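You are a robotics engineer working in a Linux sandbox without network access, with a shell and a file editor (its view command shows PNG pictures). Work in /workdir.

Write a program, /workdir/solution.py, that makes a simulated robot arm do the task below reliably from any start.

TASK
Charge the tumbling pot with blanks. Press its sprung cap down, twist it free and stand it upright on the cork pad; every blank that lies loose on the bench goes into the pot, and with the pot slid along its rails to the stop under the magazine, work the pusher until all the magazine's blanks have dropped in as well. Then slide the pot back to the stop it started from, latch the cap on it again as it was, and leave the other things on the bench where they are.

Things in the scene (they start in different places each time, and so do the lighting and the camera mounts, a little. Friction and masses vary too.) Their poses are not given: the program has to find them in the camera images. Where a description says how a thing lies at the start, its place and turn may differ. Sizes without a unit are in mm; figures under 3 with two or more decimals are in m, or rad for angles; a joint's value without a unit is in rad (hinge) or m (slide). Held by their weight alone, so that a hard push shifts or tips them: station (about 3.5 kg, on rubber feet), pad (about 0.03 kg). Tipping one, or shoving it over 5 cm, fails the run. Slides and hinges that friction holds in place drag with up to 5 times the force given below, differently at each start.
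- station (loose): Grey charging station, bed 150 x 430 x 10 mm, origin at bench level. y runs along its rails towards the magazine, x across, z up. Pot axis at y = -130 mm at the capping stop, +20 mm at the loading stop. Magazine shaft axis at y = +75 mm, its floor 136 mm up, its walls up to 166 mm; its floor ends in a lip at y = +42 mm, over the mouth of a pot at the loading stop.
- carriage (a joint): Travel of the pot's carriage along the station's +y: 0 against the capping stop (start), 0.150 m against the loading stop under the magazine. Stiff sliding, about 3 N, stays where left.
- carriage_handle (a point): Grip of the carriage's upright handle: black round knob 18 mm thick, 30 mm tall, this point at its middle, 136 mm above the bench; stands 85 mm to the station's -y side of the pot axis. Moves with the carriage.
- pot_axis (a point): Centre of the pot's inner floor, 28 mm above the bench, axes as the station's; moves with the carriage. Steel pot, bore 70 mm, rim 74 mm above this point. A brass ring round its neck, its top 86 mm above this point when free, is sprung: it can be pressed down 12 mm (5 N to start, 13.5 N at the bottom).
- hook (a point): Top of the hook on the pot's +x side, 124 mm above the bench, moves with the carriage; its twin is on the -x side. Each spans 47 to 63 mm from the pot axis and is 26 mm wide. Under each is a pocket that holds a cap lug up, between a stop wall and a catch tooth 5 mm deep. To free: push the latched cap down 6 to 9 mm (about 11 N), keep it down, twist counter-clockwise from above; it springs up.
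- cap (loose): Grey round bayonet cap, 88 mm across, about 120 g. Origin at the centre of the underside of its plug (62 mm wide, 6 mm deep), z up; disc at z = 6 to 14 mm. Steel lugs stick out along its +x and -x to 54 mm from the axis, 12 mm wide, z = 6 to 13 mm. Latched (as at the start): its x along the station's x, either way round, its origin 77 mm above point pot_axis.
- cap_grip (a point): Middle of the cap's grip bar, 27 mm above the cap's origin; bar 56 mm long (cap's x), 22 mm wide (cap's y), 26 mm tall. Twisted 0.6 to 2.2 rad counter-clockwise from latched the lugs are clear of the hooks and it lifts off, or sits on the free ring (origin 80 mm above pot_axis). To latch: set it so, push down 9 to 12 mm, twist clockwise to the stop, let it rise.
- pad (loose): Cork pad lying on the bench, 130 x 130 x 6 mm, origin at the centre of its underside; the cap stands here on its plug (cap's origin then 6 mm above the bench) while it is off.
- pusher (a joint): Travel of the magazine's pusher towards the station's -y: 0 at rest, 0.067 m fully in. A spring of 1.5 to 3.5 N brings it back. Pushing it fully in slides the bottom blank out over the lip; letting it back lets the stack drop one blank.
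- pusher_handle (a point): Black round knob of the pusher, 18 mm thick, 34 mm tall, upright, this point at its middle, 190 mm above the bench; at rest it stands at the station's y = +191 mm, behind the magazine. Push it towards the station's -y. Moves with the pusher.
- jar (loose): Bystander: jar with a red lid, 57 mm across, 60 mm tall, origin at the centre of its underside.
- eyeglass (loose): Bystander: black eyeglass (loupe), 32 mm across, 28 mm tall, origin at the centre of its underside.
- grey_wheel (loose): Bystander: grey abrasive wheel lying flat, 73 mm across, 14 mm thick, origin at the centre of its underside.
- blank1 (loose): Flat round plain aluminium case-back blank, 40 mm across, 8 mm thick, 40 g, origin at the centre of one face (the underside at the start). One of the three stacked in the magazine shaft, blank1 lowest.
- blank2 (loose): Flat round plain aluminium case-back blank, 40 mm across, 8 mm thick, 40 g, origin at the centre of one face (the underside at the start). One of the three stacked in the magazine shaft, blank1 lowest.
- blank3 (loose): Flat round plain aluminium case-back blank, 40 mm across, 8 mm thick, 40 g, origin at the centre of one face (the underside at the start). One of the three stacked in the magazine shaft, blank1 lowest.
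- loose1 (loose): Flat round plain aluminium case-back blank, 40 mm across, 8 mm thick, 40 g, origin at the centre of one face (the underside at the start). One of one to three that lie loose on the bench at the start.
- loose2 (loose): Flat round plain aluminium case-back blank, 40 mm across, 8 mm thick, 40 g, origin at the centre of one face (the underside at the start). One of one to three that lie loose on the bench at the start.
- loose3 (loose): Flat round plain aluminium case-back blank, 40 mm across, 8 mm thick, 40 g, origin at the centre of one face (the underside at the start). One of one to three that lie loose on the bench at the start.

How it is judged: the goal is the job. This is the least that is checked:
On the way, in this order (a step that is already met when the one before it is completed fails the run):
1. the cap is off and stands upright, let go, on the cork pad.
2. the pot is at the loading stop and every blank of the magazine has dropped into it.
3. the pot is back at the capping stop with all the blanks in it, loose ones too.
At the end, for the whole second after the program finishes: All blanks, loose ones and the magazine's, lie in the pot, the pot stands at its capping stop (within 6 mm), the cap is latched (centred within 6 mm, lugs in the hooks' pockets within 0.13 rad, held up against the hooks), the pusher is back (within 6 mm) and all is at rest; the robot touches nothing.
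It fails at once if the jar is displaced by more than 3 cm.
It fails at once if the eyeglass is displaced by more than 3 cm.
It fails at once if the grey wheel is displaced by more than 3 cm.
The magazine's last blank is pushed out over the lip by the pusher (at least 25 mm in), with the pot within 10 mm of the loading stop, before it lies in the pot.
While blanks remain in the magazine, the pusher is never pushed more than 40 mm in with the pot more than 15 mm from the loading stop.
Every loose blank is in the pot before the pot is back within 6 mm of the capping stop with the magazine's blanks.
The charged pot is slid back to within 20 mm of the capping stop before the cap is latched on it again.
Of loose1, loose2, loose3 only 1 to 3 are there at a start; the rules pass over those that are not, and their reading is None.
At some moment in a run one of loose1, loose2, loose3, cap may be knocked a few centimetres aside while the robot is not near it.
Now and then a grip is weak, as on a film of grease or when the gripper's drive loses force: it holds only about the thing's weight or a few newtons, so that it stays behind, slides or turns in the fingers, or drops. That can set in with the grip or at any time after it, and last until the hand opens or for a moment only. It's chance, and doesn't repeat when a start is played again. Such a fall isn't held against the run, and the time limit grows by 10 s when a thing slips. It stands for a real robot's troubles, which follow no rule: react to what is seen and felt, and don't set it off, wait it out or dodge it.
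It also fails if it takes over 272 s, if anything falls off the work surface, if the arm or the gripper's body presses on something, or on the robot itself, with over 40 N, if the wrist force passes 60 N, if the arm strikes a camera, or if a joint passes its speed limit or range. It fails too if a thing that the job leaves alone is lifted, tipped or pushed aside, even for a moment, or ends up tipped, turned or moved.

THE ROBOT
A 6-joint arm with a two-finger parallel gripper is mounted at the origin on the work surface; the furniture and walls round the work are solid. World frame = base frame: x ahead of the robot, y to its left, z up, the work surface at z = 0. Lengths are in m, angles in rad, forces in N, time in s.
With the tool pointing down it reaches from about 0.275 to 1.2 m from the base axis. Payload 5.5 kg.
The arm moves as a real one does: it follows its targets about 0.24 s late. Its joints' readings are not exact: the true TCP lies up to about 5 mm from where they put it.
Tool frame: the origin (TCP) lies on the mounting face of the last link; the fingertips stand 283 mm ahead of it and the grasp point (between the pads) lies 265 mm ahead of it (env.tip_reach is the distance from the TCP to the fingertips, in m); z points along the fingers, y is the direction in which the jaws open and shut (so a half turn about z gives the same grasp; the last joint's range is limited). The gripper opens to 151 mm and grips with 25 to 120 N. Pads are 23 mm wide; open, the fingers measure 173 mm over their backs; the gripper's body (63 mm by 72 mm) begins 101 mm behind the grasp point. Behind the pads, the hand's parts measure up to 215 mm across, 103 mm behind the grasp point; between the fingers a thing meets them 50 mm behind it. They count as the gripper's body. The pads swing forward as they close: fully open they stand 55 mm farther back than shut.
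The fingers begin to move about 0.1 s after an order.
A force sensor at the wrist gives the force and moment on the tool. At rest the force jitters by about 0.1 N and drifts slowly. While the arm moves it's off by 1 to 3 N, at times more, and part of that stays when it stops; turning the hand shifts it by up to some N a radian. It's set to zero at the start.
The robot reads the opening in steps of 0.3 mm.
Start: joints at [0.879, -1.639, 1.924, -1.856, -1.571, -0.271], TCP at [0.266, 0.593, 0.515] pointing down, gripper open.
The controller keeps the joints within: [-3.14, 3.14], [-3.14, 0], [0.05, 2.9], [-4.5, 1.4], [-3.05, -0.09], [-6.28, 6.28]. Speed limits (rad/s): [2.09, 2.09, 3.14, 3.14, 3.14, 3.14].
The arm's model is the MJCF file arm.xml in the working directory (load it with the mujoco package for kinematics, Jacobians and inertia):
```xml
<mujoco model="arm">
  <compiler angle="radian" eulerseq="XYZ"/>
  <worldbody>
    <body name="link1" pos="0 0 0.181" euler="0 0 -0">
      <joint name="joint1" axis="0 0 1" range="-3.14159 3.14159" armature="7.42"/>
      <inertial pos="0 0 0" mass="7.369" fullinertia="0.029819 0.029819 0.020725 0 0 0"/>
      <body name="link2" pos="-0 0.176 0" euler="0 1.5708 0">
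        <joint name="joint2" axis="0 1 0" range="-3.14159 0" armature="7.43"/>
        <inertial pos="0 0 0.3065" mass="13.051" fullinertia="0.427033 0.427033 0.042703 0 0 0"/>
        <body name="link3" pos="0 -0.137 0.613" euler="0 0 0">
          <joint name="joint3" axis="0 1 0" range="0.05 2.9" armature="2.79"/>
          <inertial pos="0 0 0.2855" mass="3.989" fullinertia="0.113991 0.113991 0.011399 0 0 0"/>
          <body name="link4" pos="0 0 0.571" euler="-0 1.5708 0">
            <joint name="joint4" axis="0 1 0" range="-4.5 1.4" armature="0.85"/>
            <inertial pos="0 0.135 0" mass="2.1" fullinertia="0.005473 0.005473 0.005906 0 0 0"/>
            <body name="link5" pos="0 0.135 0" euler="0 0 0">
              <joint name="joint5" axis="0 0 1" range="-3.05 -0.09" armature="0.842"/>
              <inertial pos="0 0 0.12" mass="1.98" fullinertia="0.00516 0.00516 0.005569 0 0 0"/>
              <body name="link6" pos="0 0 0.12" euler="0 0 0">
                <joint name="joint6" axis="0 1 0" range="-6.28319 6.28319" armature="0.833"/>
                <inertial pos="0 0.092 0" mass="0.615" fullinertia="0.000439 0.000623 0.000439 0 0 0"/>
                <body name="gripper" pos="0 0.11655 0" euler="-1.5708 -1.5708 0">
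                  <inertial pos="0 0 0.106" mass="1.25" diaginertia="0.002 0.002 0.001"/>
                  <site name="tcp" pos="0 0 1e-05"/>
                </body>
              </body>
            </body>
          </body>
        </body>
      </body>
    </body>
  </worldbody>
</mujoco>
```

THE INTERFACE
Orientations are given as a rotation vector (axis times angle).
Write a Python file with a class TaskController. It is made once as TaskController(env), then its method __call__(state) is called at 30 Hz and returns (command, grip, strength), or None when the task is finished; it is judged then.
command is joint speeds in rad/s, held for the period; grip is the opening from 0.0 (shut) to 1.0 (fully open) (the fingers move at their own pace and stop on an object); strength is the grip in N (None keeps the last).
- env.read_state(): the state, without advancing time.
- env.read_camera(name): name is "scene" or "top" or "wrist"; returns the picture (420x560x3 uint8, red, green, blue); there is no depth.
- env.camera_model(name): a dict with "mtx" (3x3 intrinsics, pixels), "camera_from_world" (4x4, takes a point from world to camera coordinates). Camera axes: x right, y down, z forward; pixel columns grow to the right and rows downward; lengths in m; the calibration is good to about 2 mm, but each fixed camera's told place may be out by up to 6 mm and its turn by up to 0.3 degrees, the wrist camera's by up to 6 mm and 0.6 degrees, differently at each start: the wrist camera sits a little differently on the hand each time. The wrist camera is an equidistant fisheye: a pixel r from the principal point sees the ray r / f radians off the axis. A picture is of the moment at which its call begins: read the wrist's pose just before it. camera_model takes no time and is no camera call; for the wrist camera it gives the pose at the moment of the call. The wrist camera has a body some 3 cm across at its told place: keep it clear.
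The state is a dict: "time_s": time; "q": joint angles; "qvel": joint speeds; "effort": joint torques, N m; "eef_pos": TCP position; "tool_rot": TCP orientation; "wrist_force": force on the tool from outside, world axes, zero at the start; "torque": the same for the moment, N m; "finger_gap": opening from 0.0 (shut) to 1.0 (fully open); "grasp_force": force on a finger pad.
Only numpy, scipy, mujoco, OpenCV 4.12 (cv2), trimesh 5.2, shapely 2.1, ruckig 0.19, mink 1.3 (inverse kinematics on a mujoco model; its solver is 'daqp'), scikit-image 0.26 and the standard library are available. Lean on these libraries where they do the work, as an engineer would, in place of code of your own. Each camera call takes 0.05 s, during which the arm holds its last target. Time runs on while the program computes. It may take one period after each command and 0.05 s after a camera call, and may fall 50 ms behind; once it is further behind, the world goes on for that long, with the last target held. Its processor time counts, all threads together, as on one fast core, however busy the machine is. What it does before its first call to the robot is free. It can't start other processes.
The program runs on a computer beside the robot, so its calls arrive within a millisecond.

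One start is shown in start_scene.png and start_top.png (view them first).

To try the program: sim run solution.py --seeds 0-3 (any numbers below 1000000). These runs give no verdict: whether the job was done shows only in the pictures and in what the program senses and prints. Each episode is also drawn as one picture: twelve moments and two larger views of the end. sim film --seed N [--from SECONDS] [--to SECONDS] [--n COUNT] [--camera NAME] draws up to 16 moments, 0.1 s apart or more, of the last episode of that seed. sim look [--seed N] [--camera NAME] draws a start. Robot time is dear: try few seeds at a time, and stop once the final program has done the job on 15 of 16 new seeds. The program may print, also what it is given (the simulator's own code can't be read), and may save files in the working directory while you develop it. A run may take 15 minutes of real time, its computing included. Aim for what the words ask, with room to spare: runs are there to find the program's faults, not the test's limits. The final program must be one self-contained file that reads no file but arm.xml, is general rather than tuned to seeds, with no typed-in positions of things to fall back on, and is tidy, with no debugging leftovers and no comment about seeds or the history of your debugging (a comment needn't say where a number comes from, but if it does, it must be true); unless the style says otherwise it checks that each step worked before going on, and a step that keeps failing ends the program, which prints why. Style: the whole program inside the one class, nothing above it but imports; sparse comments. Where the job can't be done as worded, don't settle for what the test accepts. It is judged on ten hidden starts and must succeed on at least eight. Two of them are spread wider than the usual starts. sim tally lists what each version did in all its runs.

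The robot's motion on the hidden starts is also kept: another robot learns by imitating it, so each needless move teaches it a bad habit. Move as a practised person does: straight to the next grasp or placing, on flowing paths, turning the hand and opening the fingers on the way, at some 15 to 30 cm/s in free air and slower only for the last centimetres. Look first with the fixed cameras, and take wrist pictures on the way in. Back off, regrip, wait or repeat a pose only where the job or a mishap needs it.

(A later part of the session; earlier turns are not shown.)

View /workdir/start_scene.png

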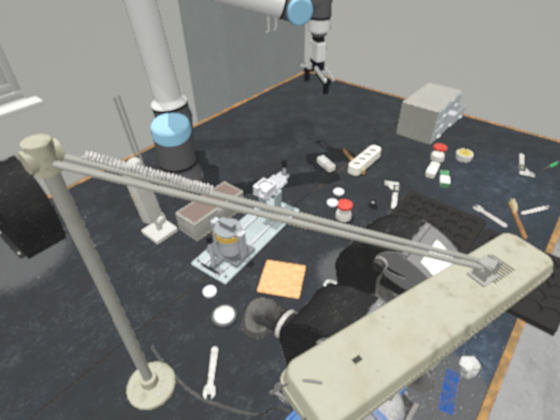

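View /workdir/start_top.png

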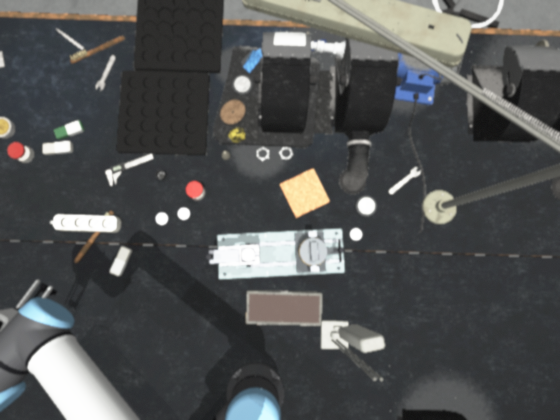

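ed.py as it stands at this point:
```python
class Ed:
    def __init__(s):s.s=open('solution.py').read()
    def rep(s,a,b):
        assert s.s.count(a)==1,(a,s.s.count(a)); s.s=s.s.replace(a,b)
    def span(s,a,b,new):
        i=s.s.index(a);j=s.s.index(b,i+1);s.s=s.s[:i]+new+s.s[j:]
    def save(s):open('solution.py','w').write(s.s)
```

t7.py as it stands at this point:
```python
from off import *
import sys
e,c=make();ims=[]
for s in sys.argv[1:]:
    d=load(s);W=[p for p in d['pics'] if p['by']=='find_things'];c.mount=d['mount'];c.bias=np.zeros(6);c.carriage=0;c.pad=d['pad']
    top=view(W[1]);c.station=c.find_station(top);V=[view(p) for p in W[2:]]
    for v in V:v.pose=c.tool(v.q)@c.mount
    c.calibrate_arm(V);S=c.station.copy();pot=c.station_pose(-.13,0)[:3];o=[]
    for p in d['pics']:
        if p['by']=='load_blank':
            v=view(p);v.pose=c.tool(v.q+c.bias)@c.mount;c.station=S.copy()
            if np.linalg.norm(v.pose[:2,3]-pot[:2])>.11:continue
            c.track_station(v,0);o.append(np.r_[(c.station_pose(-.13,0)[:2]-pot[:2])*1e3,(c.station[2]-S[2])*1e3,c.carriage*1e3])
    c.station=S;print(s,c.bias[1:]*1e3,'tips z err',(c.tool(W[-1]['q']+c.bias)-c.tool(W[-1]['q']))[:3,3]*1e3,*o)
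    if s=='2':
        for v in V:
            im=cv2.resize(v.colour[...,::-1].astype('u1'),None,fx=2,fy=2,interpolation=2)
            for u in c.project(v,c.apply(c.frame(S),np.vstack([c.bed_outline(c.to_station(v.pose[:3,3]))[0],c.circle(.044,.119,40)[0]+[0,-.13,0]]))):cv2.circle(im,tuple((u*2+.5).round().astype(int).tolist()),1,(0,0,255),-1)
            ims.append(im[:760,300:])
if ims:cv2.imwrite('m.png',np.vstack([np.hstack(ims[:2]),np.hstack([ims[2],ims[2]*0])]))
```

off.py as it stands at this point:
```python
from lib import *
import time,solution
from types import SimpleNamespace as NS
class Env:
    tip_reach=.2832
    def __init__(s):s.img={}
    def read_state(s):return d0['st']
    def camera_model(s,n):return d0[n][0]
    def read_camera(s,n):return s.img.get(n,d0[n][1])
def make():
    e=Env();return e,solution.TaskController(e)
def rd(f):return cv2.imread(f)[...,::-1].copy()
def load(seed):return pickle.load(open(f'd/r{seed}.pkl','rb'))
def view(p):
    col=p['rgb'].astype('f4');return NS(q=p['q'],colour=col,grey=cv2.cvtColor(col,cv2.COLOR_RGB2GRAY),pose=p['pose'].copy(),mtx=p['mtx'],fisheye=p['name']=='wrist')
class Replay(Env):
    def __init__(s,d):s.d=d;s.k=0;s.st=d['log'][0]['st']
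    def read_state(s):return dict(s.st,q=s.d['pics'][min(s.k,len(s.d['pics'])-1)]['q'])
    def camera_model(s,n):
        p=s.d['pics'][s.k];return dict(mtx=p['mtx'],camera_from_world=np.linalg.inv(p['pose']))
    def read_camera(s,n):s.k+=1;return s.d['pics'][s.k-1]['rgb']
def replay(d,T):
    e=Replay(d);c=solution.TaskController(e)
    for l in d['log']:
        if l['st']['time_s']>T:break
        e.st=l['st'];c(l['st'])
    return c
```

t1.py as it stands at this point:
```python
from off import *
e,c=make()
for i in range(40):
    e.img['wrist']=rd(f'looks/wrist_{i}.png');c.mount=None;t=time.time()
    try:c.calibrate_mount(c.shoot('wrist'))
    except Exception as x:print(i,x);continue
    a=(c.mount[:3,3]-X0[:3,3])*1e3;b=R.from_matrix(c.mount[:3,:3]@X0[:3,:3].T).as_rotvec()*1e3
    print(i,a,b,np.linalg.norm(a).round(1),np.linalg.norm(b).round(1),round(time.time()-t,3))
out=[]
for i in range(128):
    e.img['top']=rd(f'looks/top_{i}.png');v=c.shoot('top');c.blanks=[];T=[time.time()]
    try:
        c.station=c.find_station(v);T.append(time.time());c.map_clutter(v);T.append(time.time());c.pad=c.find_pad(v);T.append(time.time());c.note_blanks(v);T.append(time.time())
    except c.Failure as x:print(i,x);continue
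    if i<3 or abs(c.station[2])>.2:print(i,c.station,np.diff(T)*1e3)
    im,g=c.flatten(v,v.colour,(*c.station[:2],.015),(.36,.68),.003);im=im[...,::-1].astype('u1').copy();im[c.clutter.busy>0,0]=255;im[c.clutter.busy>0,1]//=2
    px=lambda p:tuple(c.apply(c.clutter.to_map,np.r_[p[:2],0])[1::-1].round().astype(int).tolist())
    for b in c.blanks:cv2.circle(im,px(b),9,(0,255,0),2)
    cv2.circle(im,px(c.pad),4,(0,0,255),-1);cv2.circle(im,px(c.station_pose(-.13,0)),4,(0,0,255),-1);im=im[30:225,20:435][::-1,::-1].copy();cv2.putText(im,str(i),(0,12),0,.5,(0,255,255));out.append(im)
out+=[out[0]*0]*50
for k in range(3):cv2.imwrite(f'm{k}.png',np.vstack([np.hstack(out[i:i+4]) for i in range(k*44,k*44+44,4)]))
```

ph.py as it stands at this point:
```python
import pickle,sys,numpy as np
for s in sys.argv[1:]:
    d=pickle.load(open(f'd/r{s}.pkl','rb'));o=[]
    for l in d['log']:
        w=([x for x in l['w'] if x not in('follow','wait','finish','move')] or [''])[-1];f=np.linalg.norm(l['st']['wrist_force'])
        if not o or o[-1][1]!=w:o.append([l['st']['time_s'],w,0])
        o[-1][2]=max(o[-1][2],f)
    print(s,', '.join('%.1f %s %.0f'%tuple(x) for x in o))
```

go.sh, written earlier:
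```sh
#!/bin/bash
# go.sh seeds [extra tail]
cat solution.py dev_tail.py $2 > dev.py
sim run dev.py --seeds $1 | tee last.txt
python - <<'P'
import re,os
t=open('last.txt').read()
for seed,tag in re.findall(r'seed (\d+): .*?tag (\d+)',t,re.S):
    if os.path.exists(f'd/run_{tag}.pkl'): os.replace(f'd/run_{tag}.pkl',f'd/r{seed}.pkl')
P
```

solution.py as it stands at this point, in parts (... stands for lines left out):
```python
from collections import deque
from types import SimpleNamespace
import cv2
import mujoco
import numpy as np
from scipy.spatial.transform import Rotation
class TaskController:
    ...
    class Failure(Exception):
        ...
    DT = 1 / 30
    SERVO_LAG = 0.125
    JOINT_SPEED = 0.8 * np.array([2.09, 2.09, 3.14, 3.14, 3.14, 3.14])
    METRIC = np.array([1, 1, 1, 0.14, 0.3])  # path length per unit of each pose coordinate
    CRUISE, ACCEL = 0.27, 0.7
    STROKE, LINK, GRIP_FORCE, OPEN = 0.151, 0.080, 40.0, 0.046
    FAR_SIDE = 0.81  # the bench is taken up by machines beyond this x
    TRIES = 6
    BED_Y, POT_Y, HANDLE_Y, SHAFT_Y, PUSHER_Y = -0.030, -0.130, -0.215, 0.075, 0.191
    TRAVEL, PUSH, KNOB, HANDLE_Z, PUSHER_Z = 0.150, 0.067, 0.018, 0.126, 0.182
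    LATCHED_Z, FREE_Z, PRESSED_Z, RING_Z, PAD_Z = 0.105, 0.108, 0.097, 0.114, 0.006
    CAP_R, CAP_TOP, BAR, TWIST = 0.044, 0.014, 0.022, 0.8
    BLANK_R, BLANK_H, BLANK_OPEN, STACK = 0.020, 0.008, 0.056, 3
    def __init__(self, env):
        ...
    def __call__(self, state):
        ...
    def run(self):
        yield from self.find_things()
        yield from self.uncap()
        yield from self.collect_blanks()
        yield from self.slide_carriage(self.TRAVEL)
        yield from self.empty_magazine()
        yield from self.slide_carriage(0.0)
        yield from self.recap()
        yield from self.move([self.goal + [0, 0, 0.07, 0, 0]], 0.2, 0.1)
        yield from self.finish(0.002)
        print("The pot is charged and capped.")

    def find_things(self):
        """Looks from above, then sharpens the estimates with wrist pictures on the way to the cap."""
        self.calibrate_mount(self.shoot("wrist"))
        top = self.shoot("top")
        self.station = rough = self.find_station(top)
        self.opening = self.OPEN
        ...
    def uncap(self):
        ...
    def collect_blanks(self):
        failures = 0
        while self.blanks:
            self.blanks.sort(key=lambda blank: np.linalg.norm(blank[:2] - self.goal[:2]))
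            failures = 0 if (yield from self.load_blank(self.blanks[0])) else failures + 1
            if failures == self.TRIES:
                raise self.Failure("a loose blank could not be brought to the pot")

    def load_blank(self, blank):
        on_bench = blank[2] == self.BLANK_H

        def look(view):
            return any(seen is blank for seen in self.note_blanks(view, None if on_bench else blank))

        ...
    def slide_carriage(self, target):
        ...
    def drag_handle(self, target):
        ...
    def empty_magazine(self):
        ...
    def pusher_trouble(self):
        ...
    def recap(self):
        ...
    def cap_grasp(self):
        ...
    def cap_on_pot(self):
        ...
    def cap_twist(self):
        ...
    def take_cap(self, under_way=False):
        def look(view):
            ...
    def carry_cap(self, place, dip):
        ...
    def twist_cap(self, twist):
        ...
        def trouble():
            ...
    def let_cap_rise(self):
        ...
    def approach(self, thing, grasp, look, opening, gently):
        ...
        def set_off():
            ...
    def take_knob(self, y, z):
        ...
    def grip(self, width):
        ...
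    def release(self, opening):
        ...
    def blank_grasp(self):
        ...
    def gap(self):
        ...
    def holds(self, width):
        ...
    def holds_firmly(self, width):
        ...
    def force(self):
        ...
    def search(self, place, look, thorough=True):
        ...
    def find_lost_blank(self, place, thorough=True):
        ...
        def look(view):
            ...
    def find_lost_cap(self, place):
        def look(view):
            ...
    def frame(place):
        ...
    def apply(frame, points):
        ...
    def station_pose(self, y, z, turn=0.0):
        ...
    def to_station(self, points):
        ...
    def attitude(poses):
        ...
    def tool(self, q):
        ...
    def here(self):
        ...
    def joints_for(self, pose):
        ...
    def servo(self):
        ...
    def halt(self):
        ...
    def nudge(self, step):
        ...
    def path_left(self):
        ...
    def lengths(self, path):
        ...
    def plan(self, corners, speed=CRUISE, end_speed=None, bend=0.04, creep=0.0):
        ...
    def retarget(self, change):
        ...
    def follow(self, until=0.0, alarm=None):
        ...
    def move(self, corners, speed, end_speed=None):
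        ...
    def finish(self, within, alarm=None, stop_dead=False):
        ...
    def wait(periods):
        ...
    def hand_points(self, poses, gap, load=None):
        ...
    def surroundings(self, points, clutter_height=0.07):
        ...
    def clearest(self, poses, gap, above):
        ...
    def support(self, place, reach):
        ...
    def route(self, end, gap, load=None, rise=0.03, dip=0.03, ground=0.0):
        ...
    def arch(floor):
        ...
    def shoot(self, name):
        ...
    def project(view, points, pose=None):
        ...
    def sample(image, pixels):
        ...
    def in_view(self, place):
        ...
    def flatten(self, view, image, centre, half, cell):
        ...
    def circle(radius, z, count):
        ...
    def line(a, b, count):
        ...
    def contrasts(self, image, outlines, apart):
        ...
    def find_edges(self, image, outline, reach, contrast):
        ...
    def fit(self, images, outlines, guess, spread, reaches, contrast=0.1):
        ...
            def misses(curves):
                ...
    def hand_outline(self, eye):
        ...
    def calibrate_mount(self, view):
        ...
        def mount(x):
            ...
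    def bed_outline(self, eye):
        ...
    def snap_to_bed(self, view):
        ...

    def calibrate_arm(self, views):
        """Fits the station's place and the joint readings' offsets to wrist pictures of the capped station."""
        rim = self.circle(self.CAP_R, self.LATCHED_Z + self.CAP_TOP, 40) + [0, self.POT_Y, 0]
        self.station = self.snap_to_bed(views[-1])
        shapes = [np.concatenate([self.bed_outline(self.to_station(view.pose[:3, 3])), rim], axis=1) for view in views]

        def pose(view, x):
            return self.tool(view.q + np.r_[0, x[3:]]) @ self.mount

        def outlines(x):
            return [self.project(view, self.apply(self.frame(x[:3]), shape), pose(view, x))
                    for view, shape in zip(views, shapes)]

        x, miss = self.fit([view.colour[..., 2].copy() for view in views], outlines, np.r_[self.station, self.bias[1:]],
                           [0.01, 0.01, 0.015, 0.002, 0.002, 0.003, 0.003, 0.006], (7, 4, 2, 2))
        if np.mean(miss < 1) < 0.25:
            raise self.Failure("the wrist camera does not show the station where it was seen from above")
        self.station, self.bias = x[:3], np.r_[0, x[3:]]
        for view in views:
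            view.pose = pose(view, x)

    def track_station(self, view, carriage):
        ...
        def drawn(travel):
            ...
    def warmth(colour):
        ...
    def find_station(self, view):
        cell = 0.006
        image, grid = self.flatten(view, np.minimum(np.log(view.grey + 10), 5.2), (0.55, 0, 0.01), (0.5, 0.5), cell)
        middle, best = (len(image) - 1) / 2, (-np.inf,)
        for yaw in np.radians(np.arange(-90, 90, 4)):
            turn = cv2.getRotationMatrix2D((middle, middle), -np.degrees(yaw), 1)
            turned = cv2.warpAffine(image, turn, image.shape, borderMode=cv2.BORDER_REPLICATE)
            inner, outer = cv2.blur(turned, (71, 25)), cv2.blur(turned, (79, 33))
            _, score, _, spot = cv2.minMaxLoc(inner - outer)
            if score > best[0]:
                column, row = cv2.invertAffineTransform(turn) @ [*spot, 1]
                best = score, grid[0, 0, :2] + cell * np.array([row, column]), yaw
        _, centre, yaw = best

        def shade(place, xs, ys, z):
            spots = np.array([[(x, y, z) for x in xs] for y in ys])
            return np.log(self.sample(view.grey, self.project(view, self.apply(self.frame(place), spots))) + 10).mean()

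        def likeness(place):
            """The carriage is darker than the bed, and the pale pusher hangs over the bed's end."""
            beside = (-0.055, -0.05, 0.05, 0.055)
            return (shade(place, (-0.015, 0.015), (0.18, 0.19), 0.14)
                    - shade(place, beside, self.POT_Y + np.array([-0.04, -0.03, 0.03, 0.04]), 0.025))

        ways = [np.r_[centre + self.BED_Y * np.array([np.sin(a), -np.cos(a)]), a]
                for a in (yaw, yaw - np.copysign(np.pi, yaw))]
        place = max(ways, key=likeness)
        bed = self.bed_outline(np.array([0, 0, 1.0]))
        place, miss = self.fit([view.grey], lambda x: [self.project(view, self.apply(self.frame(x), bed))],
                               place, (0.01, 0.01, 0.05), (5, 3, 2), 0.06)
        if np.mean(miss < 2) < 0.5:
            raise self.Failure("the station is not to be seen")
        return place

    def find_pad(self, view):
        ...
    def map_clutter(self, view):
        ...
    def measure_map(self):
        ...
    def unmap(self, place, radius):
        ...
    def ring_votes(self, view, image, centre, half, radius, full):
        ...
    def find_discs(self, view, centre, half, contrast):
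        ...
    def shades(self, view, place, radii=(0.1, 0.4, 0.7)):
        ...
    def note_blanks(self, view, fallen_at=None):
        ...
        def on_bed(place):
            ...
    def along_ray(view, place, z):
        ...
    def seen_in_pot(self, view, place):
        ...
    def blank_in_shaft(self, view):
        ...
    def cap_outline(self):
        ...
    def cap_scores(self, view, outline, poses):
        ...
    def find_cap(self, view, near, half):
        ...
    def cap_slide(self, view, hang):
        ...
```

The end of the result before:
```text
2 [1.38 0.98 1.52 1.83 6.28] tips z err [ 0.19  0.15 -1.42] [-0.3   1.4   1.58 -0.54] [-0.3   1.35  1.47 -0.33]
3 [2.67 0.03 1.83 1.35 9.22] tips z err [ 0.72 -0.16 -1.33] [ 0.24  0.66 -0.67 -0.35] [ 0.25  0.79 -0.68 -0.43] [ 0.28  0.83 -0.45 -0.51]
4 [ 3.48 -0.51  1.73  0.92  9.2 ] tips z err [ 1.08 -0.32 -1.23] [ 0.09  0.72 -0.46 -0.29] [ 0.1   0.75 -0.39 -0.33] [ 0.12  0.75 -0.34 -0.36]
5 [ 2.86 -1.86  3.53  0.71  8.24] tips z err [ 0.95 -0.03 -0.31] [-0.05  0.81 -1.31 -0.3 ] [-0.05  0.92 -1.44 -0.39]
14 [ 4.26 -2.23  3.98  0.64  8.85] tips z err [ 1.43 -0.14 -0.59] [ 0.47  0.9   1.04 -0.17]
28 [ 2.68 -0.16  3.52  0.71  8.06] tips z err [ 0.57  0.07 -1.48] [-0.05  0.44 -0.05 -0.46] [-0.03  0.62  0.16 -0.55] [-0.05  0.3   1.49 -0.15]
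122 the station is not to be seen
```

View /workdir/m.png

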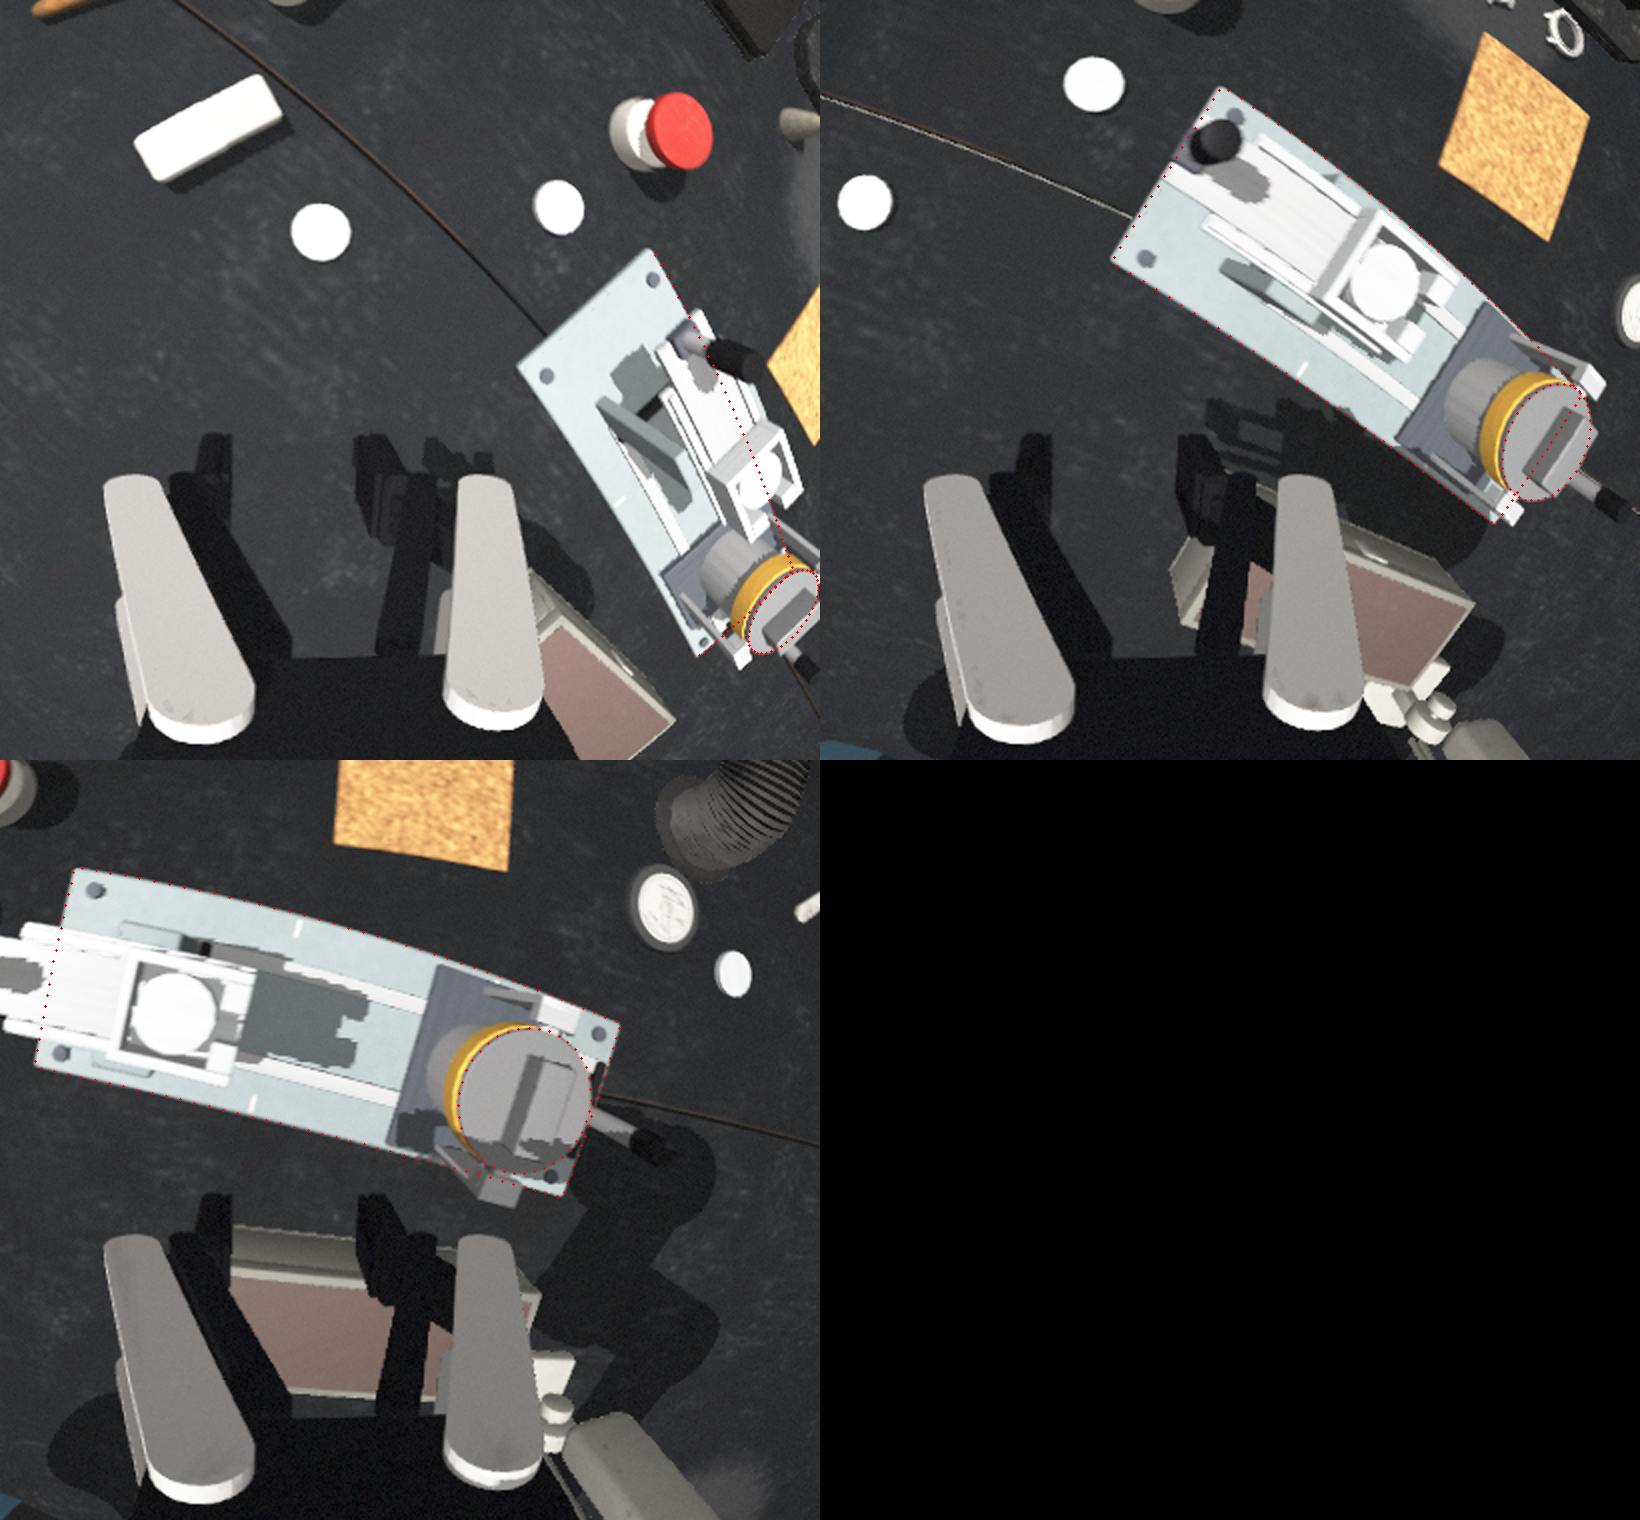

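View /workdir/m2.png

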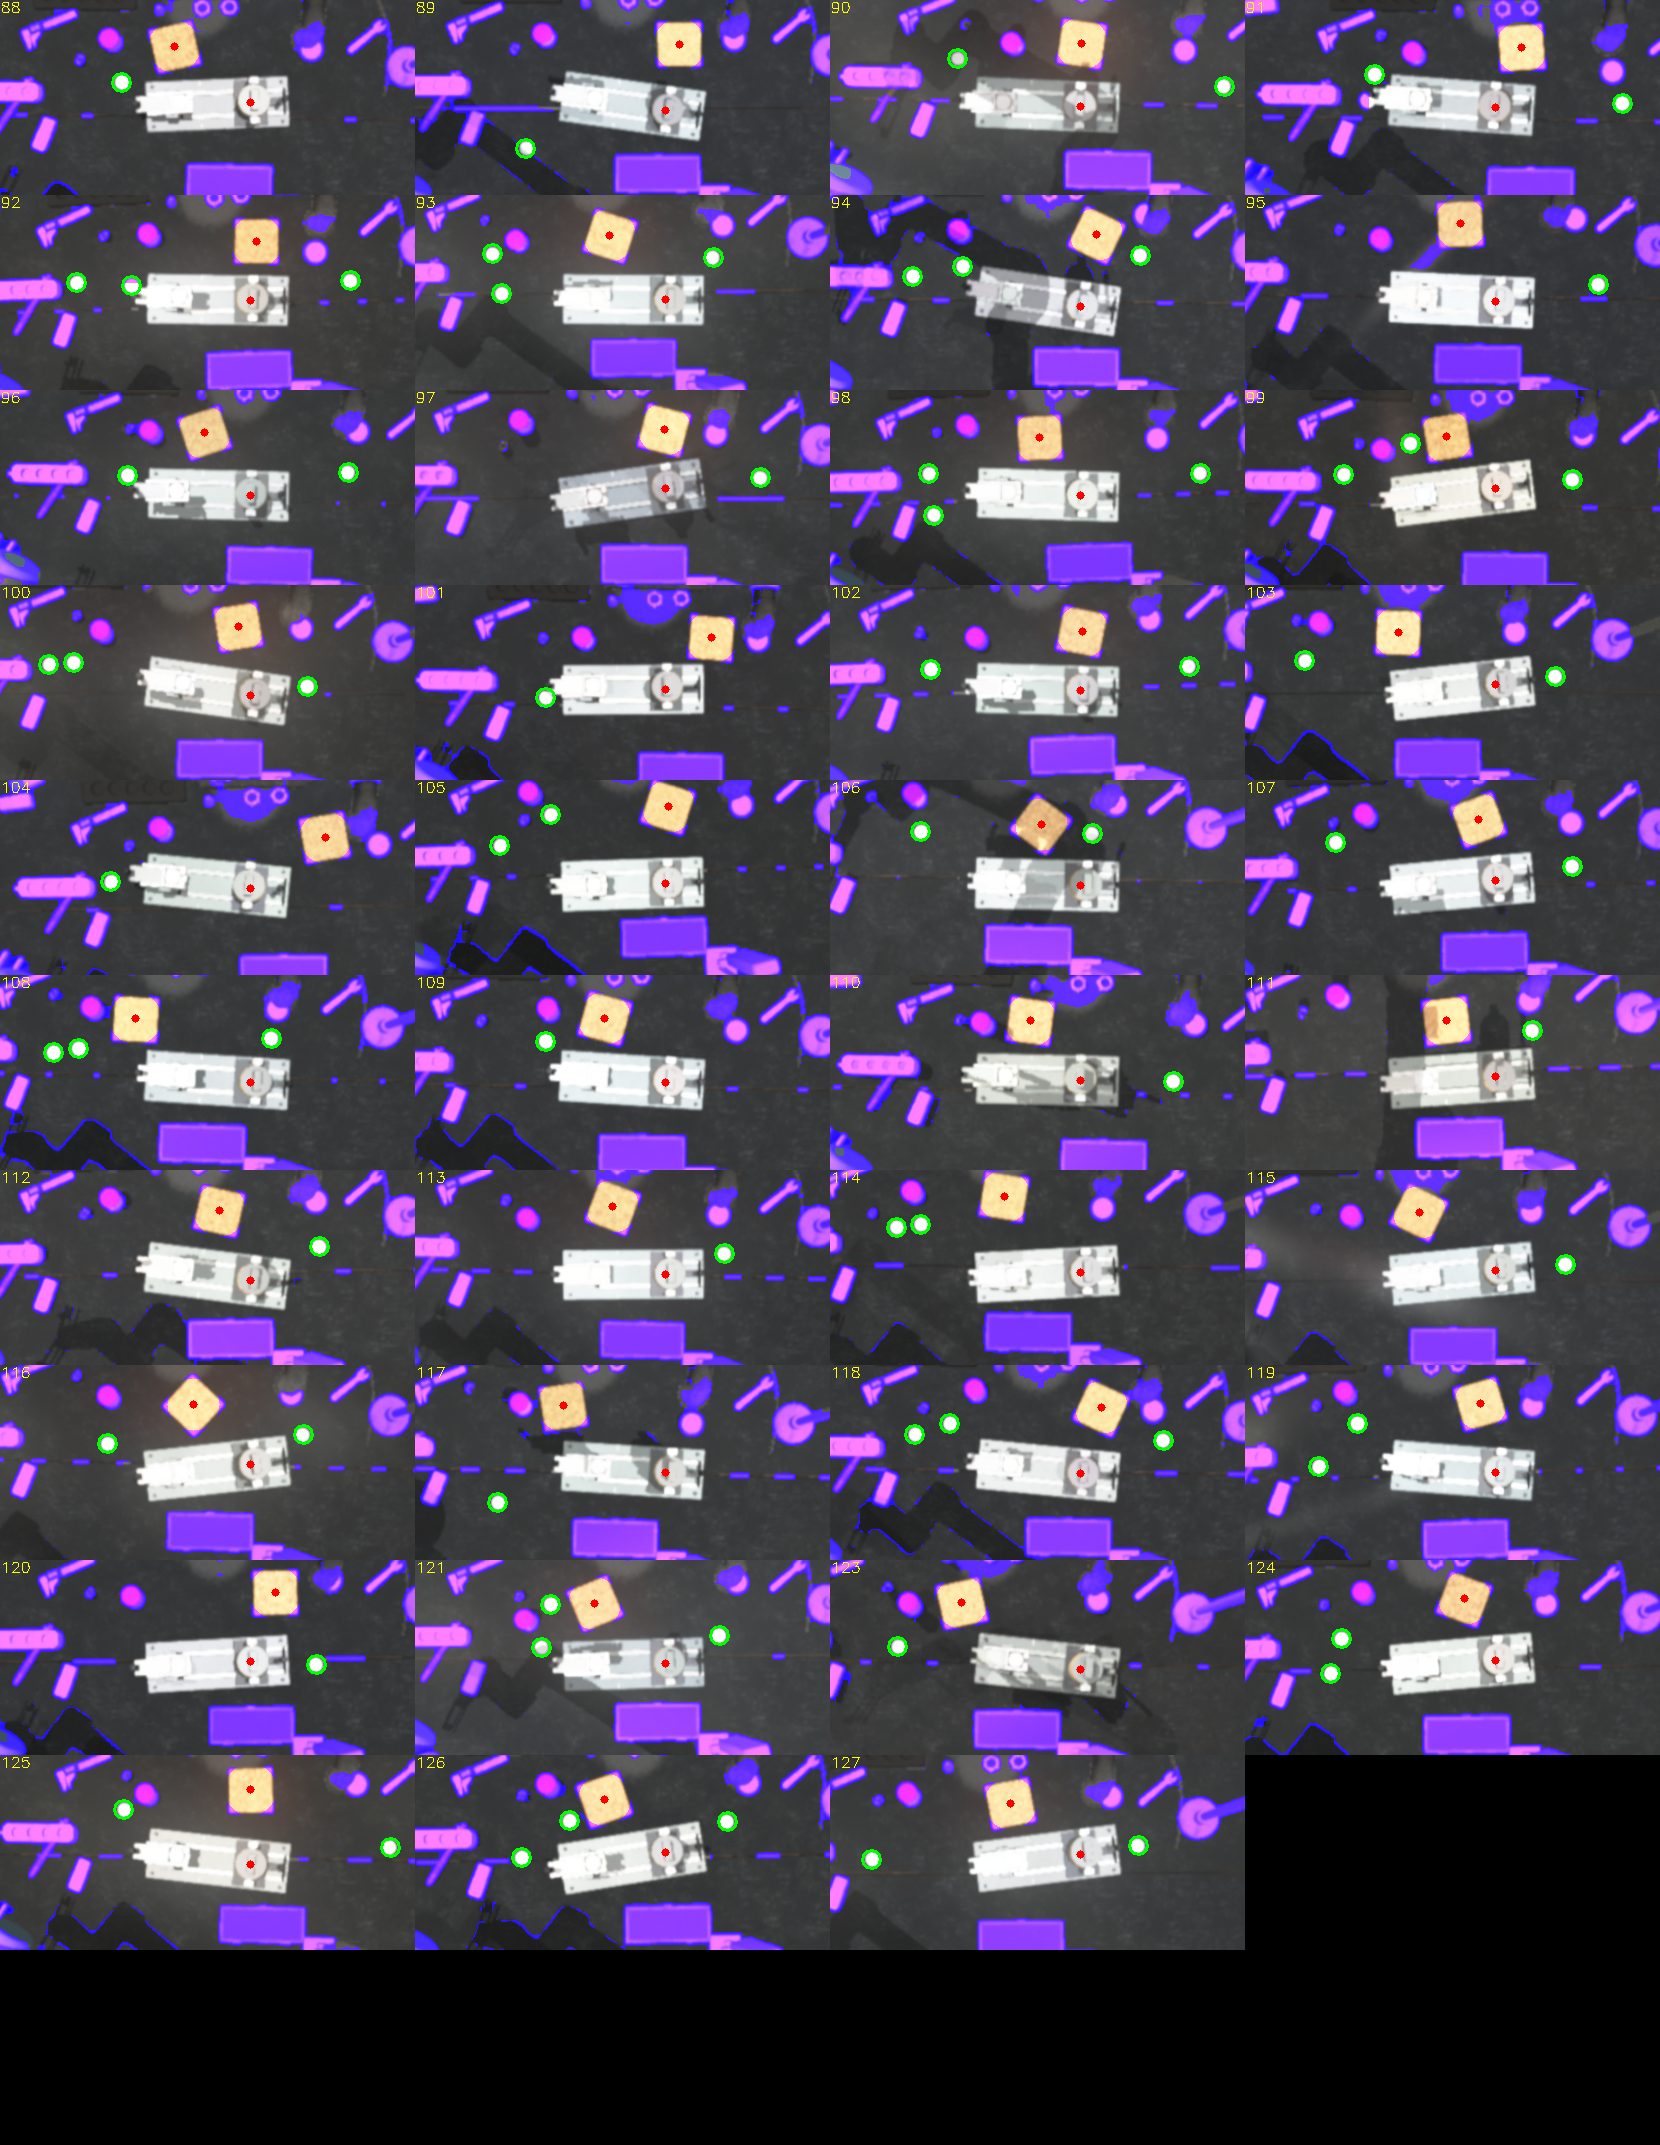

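```bash
cd /workdir; python - <<'E'
from ed import Ed
e=Ed()
e.span("        rim = self.circle(self.CAP_R, self.LATCHED_Z","        def pose(view, x)",'''        self.station = self.snap_to_bed(views[-1])
        shapes = []
        for view in views:
            eye = self.to_station(view.pose[:3, 3])
            rim = self.circle(self.CAP_R, self.LATCHED_Z + self.CAP_TOP, 40)
            rim[..., 2] -= 0.008 * (rim[0, :, :2] @ (eye[:2] - [0, self.POT_Y]) > self.CAP_R ** 2)
            shapes.append(np.concatenate([self.bed_outline(eye), rim + [0, self.POT_Y, 0]], axis=1))

''')
e.rep("0.002, 0.002, 0.003, 0.003, 0.006]","0.003, 0.003, 0.004, 0.004, 0.01]")
e.save()
E
python t7.py 2 3 4 5 14 28; cat > t8.py <<'E'
from off import *
e,c=make();e.img['top']=rd('looks/top_122.png');v=c.shoot('top')
f=c.fit
def spy(im,o,g,*a):
    r=f(im,o,g,*a);print(g,r[0],r[1]);I=cv2.resize(e.img['top'][...,::-1],None,fx=3,fy=3)
    for x,col in((g,(0,255,0)),(r[0],(0,0,255))):
        for u in o(x)[0][0]:cv2.circle(I,tuple((u*3+1).round().astype(int).tolist()),1,col,-1)
    cv2.imwrite('m.png',I[500:1000,400:1300]);return r
c.fit=spy
try:c.find_station(v)
except Exception as x:print(x)
E
python t8.py
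```

View /workdir/m.png

```text
2 [-3.25  2.    6.9   5.59  0.07] tips z err [-1.92  1.48 -0.87] [-0.12  0.28  2.08 -1.03] [-0.13  0.26  1.96 -0.86]
3 [0.02 0.26 5.63 3.51 5.77] tips z err [-0.46  0.67 -0.87] [ 0.49 -0.12 -0.68 -0.59] [ 0.48 -0.04 -0.71 -0.63] [ 0.52 -0.01 -0.48 -0.68]
4 [-2.4   1.68  5.33  2.89  6.13] tips z err [-1.52  0.97 -0.85] [ 0.3   0.24 -0.34 -0.35] [ 0.31  0.29 -0.31 -0.36] [ 0.32  0.32 -0.3  -0.41]
5 [-2.42  0.44  5.56  2.23  7.38] tips z err [-1.54  0.45  0.01] [ 0.29  0.71 -1.13 -0.24] [ 0.3   0.83 -1.24 -0.31]
14 [ 3.38 -2.55  3.37  1.05  8.33] tips z err [ 1.27 -0.07  0.04] [0.18 0.91 0.96 0.11]
28 [-1.32  2.08  3.18  2.74  5.8 ] tips z err [-1.26  0.35 -1.23] [-0.2  -0.01 -0.12 -0.62] [-0.19  0.17  0.04 -0.74] [-0.34 -0.3   1.23 -0.32]
[ 0.45  0.59 -0.52] [ 0.44  0.58 -0.5 ] [ inf  inf  inf  inf  inf  inf  inf  inf  inf  inf  inf  inf  inf  inf 0.13 0.03 0.36 1.   1.95  inf  inf  inf  inf  inf  inf  inf  inf  inf  inf  inf  inf  inf  inf
  inf 3.44 1.93 0.01 1.74 2.39  inf  inf 3.11 0.94 2.04 3.39  inf  inf  inf  inf 0.45 1.4   inf  inf  inf  inf  inf  inf  inf  inf  inf  inf  inf  inf  inf  inf  inf
  inf  inf  inf  inf 3.78  inf  inf  inf  inf  inf  inf  inf  inf  inf  inf  inf  inf  inf  inf  inf 0.81 2.59 2.95 3.24  inf 3.29 2.63 1.27 0.95 0.25 0.48 0.06 2.37
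 2.18 1.45 1.1  0.52 0.36 0.02 0.59 0.89 1.47 1.95 1.97 1.97 2.64  inf  inf  inf  inf]
the station is not to be seen
```

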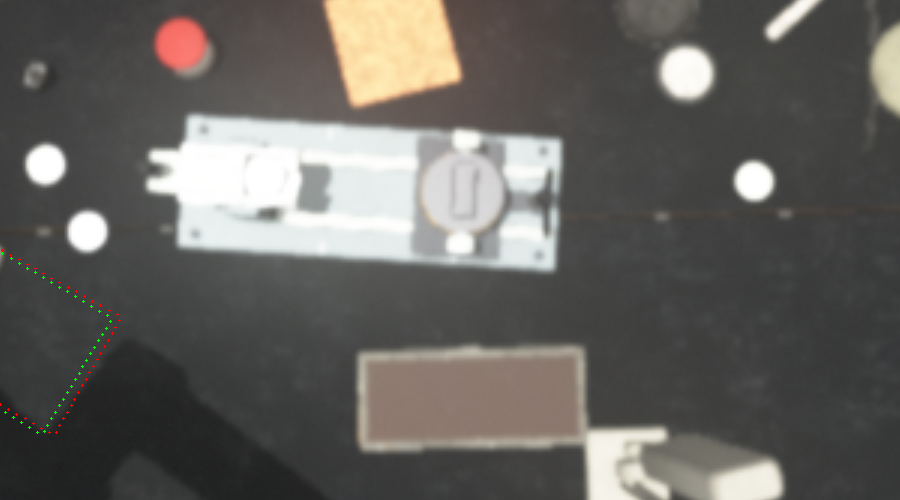

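```bash
cd /workdir; python - <<'E'
from ed import Ed
e=Ed()
e.rep("turned = cv2.warpAffine(image, turn, image.shape, borderMode=cv2.BORDER_REPLICATE)","turned = cv2.warpAffine(image, turn, image.shape)")
e.rep("        middle, best = (len(image)","        image = np.maximum(image - np.median(image), 0)\n        middle, best = (len(image)")
e.rep("inner, outer = cv2.blur(turned, (71, 25)), cv2.blur(turned, (79, 33))","inner, outer = (cv2.blur(turned, size, borderType=cv2.BORDER_CONSTANT) for size in ((71, 25), (79, 33)))")
e.save()
E
python t1.py | tail -n +44
cat > t9.py <<'E'
from off import *
e,c=make()
def calib(views,mode,sp):
    c.station=c.snap_to_bed(views[-1]);shapes=[]
    for k,v in enumerate(views):
        eye=c.to_station(v.pose[:3,3]);rim=c.circle(.044,.119,40);near=rim[0,:,:2]@(eye[:2]-[0,-.13])>.044**2
        if 'low' in mode:rim[...,2]-=.008*near
        if 'far' in mode:rim=rim[:,~near]
        if 'none' in mode or ('last' in mode and k<2):rim=rim[:,:0]
        shapes.append(np.concatenate([c.bed_outline(eye),rim+[0,-.13,0]],1))
    pose=lambda v,x:c.tool(v.q+np.r_[0,x[3:]])@c.mount
    x,m=c.fit([v.colour[...,2].copy() if 'grey' not in mode else v.grey for v in views],lambda x:[c.project(v,c.apply(c.frame(x[:3]),s),pose(v,x)) for v,s in zip(views,shapes)],np.r_[c.station,np.zeros(5)],[.01,.01,.015]+sp,(7,4,2,2))
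    c.station,c.bias=x[:3],np.r_[0,x[3:]];return np.mean(m<1)
Ds={s:load(s) for s in(0,1,2,3,4,5,14,28)}
for mode in('top','low','none grey','low last','far last','far'):
  for sp in([.002,.002,.003,.003,.01],):
    B=[];Z=[];XY=[];H=[];I=[]
    for s,d in Ds.items():
        W=[p for p in d['pics'] if p['by']=='find_things'];c.mount=d['mount'];c.bias=np.zeros(6);c.carriage=0
        c.station=c.find_station(view(W[1]));V=[view(p) for p in W[2:]]
        for v in V:v.pose=c.tool(v.q)@c.mount
        I.append(calib(V,mode,sp));B.append(c.bias[1:]*1e3);S=c.station.copy();pot=c.station_pose(-.13,0)[:3]
        tip=lambda q:(lambda T:T[:3,3]+.2832*T[:3,2])(c.tool(q+c.bias))
        L=d['log']
        for a,b in zip(L,L[1:]):
            if 'load_blank' in b['w'] and 'feel' in b['w'] and b['st']['wrist_force'][2]>3>a['st']['wrist_force'][2]:Z.append(tip(b['st']['q'])[2]*1e3+5.1)
        H.append(tip([l for l in L if 'twist_cap' in l['w'] or 'press_cap' in l['w']][0]['st']['q'])[2]*1e3)
        for p in d['pics']:
            if p['by']=='load_blank' and s>1:
                v=view(p);v.pose=c.tool(v.q+c.bias)@c.mount;c.station=S.copy()
                if np.linalg.norm(v.pose[:2,3]-pot[:2])>.11:continue
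                c.track_station(v,0);XY.append((c.station_pose(-.13+c.carriage,0)[:2]-pot[:2])*1e3);break
    print(mode,'bias',np.mean(B,0),np.std(B,0),'bench',np.array(Z),'xy',np.mean(XY,0),np.std(XY,0),'inl',np.min(I).round(2))
E
python t9.py
```

```text
top bias [ 3.27 -0.94  2.53  1.13  8.65] [1.12 1.48 0.93 0.81 1.21] bench [-0.17 -0.17 -0.24  0.15 -0.15  0.14] xy [0.06 0.52] [0.26 0.28] inl 0.63
low bias [-0.41  0.39  4.18  2.49  6.71] [1.61 1.5  1.56 1.17 2.32] bench [1.2  1.17 1.25 1.59 1.44 1.56] xy [0.12 0.01] [0.26 0.64] inl 0.57
none grey bias [-1.7  -0.24  5.57  2.44  7.88] [0.99 0.79 1.17 1.06 1.77] bench [1.79 1.77 1.86 2.17 2.14 2.14] xy [ 0.47 -0.78] [0.29 0.44] inl 0.61
low last bias [-1.84  0.8   5.45 -0.16 12.11] [1.34 1.23 1.54 0.9  2.18] bench [1.3  1.28 1.37 2.02 1.97 1.99] xy [0.96 1.02] [0.45 0.62] inl 0.57
far last bias [-1.78  0.75  5.42  1.05  9.88] [1.41 1.05 1.25 0.99 1.56] bench [1.58 1.56 1.66 1.74 1.67 1.71] xy [0.75 0.44] [0.29 0.46] inl 0.59
far bias [-0.27  0.46  4.73  3.    5.74] [1.51 1.1  1.37 1.26 2.25] bench [1.04 1.02 1.08 1.2  1.05 1.18] xy [ 0.1  -0.46] [0.21 0.42] inl 0.61
```

```bash
cd /workdir; python - <<'E'
from ed import Ed
e=Ed()
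e.span("        shapes = []\n","        def pose(view, x)",'''        rim = self.circle(self.CAP_R, self.LATCHED_Z + self.CAP_TOP, 40) + [0, self.POT_Y, 0]
        shapes = [np.concatenate([self.bed_outline(self.to_station(view.pose[:3, 3])), rim], axis=1) for view in views]

''')
e.rep("0.003, 0.003, 0.004, 0.004, 0.01]","0.002, 0.002, 0.003, 0.003, 0.01]")
e.save()
E
./go.sh 18,14,21,42; python ph.py 18 14 21 42
```

```text
seed 18: ran (53.47 s)
  peaks (forces smoothed over 0.04 s; joint_speed as a share of its limit): {'wrist_N': 27.17, 'joint_speed': 0.44}
  printed:
    tag 406209
    2.9 blanks [[-138.0, 189.0], [-2.0, 236.0]] pad [  99. -370.]
    11.2 approach: seen False moved [0. 0. 0.]
    11.2 LOST blank at [-138.  189.    8.]
    13.2  blanks [[-4.0, 238.0, 8.0], [-159.0, 150.0, 8.0]]
    20.2 tilted grasp [ -4. 238.   8.] 1.51 0.2
    28.3 track: moved [-0.8  1.4  3.8] carriage 149.7 hand 151.2
    31.6 shaft True
    33.6 shaft True
    35.5 shaft False
    41.0 track: moved [-0.5 -0.7 -1.2] carriage 0.2 hand -1.5
    48.9 RISE failed
    The pot is charged and capped.
    weak [] late []
seed 14: ran (42.35 s)
  peaks (forces smoothed over 0.04 s; joint_speed as a share of its limit): {'wrist_N': 25.63, 'joint_speed': 0.34}
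  printed:
    tag 376993
    2.7 blanks [[60.0, 242.0]] pad [ 224. -152.]
    17.4 track: moved [0.3 0.6 0.1] carriage 151.0 hand 151.4
    20.7 shaft True
    22.6 shaft True
    24.6 shaft False
    29.9 track: moved [0.1 0.1 1.6] carriage 0.2 hand -0.8
    37.8 RISE failed
    The pot is charged and capped.
    weak [] late []
seed 21: ran (45.85 s)
  peaks (forces smoothed over 0.04 s; joint_speed as a share of its limit): {'wrist_N': 25.89, 'joint_speed': 0.43}
  printed:
    tag 417549
    2.9 blanks [[-55.0, 311.0]] pad [  46. -352.]
    5.2 TWIST failed -0.02
    21.0 track: moved [-0.3  0.7  0.2] carriage 150.7 hand 151.3
    24.3 shaft True
    26.2 shaft True
    28.2 shaft False
    33.6 track: moved [ 0.1 -0.8 -1.1] carriage 0.5 hand -1.5
    41.3 RISE failed
    The pot is charged and capped.
    weak [(4.4, 'twist_cap'), (6.2, 'twist_cap')] late []
seed 42: ran (53.47 s)
  peaks (forces smoothed over 0.04 s; joint_speed as a share of its limit): {'wrist_N': 24.64, 'joint_speed': 0.34}
  printed:
    tag 389974
    3.7 blanks [[-91.0, 436.0], [32.0, 493.0]] pad [ 82. 282.]
    26.6 track: moved [-0.4  0.7  1.2] carriage 150.3 hand 151.3
    29.9 shaft True
    31.9 shaft True
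    33.8 shaft False
    39.3 track: moved [-0.1 -0.2 -1.5] carriage 0.2 hand -1.2
    48.9 RISE failed
    The pot is charged and capped.
    weak [] late []
seed 14 drawn, picture: /workdir/pics/film_42_14.png
seed 18 drawn, picture: /workdir/pics/film_42_18.png
seed 21 drawn, picture: /workdir/pics/film_42_21.png
seed 42 drawn, picture: /workdir/pics/film_42_42.png
4 run
18 0.0 find_things 3, 2.9 grip 6, 4.2 twist_cap 11, 5.7 carry_cap 11, 8.1 release 1, 8.3 approach 3, 11.2 search 4, 13.2 approach 4, 14.5 grip 29, 15.5 load_blank 5, 17.6 release 2, 17.7 approach 4, 20.2 grip 24, 21.2 load_blank 6, 24.1 release 2, 24.2 grip 17, 26.4 drag_handle 24, 28.2 slide_carriage 17, 28.3 grip 12, 30.7 empty_magazine 8, 36.5 release 5, 36.8 grip 19, 39.0 drag_handle 28, 40.8 slide_carriage 16, 41.0 approach 4, 42.4 grip 26, 43.4 carry_cap 4, 45.7 twist_cap 12, 47.7 let_cap_rise 11, 48.7 release 4, 48.9 grip 6, 49.5 twist_cap 26, 50.3 let_cap_rise 11, 51.1 release 4, 51.3  3
14 0.0 find_things 4, 2.7 grip 6, 4.0 twist_cap 11, 5.6 carry_cap 10, 7.8 release 2, 8.0 approach 3, 10.2 grip 27, 11.2 load_blank 5, 13.6 release 1, 13.8 grip 21, 15.4 drag_handle 23, 17.2 slide_carriage 14, 17.4 grip 14, 19.7 empty_magazine 11, 25.6 release 7, 25.8 grip 20, 28.1 drag_handle 26, 29.7 slide_carriage 25, 29.9 approach 4, 31.4 grip 26, 32.4 carry_cap 5, 34.5 twist_cap 18, 36.6 let_cap_rise 13, 37.6 release 6, 37.8 grip 6, 38.4 twist_cap 27, 39.2 let_cap_rise 12, 40.0 release 3, 40.2  2
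21 0.0 find_things 3, 2.9 grip 6, 4.2 twist_cap 10, 5.0 release 10, 5.2 grip 8, 6.0 twist_cap 11, 7.8 carry_cap 11, 10.0 release 3, 10.2 approach 3, 13.6 grip 25, 14.5 load_blank 5, 17.2 release 1, 17.4 grip 15, 19.0 drag_handle 25, 20.8 slide_carriage 17, 21.0 grip 13, 23.3 empty_magazine 8, 29.1 release 5, 29.4 grip 19, 31.6 drag_handle 26, 33.5 slide_carriage 17, 33.6 approach 3, 34.9 grip 28, 35.9 carry_cap 4, 38.1 twist_cap 13, 40.1 let_cap_rise 11, 41.1 release 6, 41.3 grip 6, 41.9 twist_cap 27, 42.7 let_cap_rise 12, 43.5 release 4, 43.7  2
42 0.0 find_things 3, 3.7 grip 6, 5.0 twist_cap 11, 6.6 carry_cap 10, 9.6 release 2, 9.8 approach 4, 11.4 grip 25, 12.4 load_blank 4, 16.0 release 1, 16.1 approach 4, 18.8 grip 28, 19.8 load_blank 5, 22.9 release 2, 23.0 grip 18, 24.7 drag_handle 20, 26.5 slide_carriage 17, 26.6 grip 13, 28.9 empty_magazine 9, 34.8 release 5, 35.0 grip 13, 37.3 drag_handle 25, 39.1 slide_carriage 20, 39.3 approach 3, 41.8 grip 27, 42.8 carry_cap 4, 45.7 twist_cap 11, 47.7 let_cap_rise 11, 48.7 release 4, 48.9 grip 5, 49.5 twist_cap 25, 50.3 let_cap_rise 12, 51.1 release 4, 51.3  2
```

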